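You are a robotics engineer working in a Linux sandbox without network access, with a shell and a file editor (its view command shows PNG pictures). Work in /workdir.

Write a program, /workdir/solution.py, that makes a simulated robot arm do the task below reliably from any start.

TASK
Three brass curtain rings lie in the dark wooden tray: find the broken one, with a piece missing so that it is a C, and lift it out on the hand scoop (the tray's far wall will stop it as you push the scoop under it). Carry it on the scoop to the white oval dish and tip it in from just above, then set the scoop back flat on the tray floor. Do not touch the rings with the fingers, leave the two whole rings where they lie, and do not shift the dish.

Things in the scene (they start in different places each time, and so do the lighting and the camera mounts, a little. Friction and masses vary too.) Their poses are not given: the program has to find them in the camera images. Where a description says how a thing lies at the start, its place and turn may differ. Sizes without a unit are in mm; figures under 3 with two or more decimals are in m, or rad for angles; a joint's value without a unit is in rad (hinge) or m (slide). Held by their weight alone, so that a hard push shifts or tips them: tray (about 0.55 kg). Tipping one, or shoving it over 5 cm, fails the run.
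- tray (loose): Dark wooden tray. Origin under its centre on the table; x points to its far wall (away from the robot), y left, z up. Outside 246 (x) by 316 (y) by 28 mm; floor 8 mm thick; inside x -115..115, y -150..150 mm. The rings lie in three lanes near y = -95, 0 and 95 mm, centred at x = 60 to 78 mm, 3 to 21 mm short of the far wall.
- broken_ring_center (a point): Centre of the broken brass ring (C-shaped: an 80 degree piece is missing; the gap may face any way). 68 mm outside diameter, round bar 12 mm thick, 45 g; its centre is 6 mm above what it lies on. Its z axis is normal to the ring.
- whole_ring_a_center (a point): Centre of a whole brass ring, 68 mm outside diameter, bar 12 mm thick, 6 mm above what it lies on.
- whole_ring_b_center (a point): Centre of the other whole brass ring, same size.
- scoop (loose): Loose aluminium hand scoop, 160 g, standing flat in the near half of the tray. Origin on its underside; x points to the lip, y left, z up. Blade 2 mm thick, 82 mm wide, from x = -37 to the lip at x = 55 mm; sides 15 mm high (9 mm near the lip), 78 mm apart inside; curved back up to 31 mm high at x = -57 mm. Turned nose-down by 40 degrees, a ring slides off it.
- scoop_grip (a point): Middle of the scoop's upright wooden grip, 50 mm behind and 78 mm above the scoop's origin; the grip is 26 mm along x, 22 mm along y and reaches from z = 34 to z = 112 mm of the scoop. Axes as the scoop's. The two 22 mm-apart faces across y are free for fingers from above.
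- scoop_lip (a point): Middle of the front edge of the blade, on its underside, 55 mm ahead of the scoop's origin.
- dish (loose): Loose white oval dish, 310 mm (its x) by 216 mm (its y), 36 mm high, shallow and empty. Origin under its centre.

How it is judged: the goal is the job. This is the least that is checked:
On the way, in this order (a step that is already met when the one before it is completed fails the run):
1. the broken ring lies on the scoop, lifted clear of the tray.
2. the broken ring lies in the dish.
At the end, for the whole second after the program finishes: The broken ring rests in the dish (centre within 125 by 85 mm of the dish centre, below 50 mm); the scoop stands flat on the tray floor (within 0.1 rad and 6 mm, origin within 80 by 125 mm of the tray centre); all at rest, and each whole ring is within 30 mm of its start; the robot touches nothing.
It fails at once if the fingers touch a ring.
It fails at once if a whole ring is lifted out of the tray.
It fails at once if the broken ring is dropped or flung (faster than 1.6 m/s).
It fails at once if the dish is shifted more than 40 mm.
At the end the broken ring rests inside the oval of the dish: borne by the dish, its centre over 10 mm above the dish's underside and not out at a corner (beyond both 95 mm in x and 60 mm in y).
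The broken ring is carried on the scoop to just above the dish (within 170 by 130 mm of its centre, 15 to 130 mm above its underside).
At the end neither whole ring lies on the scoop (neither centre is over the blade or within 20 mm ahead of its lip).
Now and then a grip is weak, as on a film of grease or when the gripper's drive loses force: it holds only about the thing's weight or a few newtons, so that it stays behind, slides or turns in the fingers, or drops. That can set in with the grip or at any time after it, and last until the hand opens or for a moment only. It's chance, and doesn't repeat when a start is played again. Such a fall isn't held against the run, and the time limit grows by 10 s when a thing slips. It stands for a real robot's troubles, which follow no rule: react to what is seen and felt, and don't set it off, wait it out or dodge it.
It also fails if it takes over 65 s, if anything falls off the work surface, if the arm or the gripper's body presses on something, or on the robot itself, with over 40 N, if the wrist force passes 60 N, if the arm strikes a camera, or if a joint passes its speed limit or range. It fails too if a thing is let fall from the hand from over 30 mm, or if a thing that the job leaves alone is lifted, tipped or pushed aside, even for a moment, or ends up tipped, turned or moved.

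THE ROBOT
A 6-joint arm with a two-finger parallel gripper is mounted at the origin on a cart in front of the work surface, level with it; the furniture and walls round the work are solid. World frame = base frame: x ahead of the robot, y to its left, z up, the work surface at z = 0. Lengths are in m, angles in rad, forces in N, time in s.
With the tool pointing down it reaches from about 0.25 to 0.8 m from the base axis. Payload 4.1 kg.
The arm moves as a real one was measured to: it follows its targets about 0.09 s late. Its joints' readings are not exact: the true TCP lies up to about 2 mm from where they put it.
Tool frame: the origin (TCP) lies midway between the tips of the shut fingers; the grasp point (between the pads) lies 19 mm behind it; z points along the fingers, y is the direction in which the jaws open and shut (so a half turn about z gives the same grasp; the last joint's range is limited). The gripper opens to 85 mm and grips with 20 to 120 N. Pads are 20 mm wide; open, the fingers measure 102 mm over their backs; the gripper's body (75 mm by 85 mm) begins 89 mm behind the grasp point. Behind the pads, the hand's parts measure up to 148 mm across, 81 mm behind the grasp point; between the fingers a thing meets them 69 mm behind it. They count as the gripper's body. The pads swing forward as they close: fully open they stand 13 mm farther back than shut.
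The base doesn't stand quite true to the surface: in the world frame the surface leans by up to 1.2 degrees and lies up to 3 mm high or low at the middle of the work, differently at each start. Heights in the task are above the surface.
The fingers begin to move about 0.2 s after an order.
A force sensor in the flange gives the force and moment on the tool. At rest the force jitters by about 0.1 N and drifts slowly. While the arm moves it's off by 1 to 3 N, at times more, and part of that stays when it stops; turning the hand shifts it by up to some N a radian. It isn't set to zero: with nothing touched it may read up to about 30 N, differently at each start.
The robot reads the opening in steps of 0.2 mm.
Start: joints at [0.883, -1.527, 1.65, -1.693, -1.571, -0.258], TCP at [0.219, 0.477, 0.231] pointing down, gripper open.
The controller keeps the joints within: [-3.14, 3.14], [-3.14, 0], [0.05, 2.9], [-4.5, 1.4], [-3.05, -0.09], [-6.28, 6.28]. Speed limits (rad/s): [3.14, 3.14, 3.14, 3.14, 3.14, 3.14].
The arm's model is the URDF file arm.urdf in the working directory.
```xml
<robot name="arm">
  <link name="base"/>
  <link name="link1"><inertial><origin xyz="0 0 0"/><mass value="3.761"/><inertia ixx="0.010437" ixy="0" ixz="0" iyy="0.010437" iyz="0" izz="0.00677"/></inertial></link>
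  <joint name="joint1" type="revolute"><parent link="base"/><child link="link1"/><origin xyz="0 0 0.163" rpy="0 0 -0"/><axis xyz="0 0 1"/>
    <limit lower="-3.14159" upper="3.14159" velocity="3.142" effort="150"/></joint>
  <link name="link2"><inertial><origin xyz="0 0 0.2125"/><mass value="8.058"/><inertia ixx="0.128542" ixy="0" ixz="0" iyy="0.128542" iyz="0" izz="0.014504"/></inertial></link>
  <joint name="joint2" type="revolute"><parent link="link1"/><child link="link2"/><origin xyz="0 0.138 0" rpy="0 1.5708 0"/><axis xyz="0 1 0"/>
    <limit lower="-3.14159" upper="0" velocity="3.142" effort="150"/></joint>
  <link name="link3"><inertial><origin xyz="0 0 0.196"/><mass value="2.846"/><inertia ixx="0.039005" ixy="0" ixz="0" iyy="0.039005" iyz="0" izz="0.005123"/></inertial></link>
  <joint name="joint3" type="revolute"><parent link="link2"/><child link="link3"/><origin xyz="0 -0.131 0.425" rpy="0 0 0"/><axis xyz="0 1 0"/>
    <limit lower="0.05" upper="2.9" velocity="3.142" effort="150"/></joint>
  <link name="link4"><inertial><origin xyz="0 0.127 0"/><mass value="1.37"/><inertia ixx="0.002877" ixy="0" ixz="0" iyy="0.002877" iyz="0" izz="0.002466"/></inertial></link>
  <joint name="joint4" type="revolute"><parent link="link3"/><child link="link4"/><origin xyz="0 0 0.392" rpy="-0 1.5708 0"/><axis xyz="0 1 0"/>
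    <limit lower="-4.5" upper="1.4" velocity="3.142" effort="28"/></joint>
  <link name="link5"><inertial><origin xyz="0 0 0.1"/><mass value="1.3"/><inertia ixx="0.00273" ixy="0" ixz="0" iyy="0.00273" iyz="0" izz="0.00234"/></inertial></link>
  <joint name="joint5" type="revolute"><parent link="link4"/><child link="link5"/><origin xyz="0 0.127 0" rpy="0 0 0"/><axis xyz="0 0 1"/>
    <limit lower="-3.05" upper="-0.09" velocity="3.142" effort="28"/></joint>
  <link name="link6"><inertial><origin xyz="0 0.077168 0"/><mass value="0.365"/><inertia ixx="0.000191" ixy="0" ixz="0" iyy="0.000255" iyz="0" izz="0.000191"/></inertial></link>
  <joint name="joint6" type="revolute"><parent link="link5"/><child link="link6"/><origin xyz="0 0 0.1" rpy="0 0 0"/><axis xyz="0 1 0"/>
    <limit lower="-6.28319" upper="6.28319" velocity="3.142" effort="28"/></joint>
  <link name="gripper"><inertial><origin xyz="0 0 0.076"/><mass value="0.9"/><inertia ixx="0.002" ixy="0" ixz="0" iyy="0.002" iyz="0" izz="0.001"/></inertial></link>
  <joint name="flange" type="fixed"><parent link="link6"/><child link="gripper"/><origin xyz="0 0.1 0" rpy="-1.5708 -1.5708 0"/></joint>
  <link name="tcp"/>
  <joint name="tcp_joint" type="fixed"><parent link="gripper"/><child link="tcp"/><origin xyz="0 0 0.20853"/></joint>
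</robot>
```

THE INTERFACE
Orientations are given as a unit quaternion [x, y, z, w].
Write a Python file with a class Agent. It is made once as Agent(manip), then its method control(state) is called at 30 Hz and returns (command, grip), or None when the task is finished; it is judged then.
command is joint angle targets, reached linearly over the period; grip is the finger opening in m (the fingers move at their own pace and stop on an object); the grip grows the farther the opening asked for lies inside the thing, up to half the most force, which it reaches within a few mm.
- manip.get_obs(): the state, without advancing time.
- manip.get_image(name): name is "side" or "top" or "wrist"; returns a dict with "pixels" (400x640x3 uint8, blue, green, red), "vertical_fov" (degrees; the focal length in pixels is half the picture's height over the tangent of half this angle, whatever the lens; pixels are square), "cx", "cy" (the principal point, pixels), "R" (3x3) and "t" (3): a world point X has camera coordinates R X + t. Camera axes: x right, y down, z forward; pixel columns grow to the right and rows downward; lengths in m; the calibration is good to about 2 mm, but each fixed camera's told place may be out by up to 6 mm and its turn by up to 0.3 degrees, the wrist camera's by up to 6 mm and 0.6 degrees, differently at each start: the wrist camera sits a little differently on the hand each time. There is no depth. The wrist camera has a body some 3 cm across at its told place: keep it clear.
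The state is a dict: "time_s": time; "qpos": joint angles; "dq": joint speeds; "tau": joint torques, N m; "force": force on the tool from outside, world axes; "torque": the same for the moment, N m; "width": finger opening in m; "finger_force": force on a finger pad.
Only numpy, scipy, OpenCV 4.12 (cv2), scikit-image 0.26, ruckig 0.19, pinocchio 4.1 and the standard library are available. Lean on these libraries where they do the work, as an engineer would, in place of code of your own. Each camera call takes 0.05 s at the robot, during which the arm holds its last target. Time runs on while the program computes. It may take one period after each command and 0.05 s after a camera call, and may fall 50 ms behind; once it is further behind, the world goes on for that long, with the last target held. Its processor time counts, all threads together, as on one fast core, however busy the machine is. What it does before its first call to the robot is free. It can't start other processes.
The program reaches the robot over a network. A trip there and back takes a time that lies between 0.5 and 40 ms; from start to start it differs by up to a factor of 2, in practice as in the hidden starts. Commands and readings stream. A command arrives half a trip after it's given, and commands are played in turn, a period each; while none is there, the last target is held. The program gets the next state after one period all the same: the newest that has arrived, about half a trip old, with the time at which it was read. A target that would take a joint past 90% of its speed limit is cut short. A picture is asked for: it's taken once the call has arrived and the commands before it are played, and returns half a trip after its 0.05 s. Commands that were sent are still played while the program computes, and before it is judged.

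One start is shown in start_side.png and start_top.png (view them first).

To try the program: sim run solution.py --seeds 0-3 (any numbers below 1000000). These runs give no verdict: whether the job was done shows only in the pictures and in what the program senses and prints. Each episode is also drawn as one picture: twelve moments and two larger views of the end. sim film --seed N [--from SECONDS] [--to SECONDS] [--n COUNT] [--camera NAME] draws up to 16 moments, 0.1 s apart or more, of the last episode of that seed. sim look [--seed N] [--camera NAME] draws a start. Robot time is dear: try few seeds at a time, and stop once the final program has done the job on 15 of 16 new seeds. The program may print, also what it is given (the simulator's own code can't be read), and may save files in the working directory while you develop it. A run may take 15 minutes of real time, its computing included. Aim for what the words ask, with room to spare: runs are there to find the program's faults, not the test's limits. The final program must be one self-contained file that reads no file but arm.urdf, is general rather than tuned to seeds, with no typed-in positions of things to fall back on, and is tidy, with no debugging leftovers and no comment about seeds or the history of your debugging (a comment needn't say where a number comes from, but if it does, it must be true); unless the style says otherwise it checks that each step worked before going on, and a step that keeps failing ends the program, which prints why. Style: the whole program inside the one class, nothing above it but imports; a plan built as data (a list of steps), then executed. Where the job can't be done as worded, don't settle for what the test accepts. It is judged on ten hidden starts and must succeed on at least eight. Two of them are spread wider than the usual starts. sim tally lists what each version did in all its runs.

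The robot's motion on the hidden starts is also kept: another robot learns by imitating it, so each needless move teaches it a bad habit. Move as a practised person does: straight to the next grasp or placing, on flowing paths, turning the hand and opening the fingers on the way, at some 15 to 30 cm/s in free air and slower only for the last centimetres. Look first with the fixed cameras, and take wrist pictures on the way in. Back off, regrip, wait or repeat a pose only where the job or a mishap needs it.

View /workdir/start_side.png

View /workdir/start_top.png

```bash
cd /workdir; ls -la; sim --help; cat arm.urdf | head -5; which python python3; python3 -c "import cv2, pinocchio, ruckig; print(cv2.__version__)"; nproc
```

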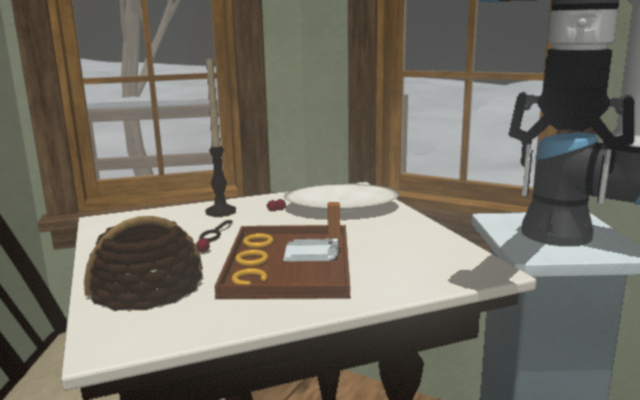

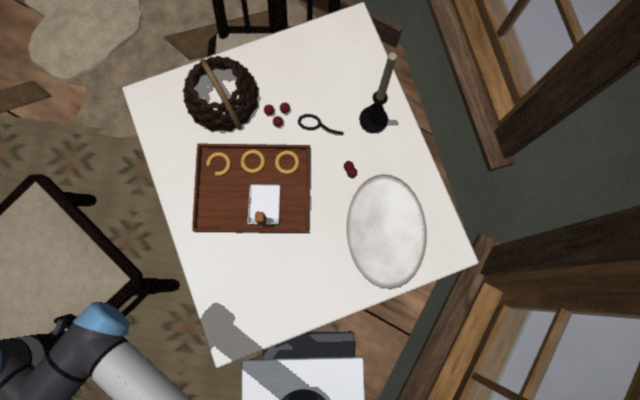

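```text
total 724
drwxr-xr-x  3 agent agent   4096 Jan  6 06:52 .
drwxr-xr-x 23 root  root    4096 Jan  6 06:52 ..
-rw-r--r--  1 agent agent   2854 Jan  1  1970 arm.urdf
drwxr-xr-x  2 agent agent   4096 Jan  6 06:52 pics
-rw-r--r--  1 agent agent 341505 Jan  1  1970 start_side.png
-rw-r--r--  1 agent agent 377383 Jan  1  1970 start_top.png
usage: sim [-h] {run,look,film,tally} ...

positional arguments:
  {run,look,film,tally}

options:
  -h, --help            show this help message and exit
<robot name="arm">
  <link name="base"/>
  <link name="link1"><inertial><origin xyz="0 0 0"/><mass value="3.761"/><inertia ixx="0.010437" ixy="0" ixz="0" iyy="0.010437" iyz="0" izz="0.00677"/></inertial></link>
  <joint name="joint1" type="revolute"><parent link="base"/><child link="link1"/><origin xyz="0 0 0.163" rpy="0 0 -0"/><axis xyz="0 0 1"/>
    <limit lower="-3.14159" upper="3.14159" velocity="3.142" effort="150"/></joint>
/bin/python
/bin/python3
4.12.0
4
```

```bash
cd /workdir; sim run --help; sim look --help; sim film --help; sim tally --help; ls pics; for s in 0 1 2 3 4 5; do sim look --seed $s; done
```

```text
usage: sim run [-h] [--seeds SEEDS] [--film] program

positional arguments:
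  program

options:
  -h, --help     show this help message and exit
  --seeds SEEDS
  --film
usage: sim look [-h] [--seed SEED] [--camera CAMERA]

options:
  -h, --help       show this help message and exit
  --seed SEED
  --camera CAMERA
usage: sim film [-h] [--seed SEED] [--from START] [--to STOP] [--n N]
                [--camera CAMERA]

options:
  -h, --help       show this help message and exit
  --seed SEED
  --from START
  --to STOP
  --n N
  --camera CAMERA
usage: sim tally [-h] [program]

positional arguments:
  program

options:
  -h, --help  show this help message and exit
picture: /workdir/pics/look_1.png
picture: /workdir/pics/look_2.png
picture: /workdir/pics/look_3.png
picture: /workdir/pics/look_4.png
picture: /workdir/pics/look_5.png
picture: /workdir/pics/look_6.png
```

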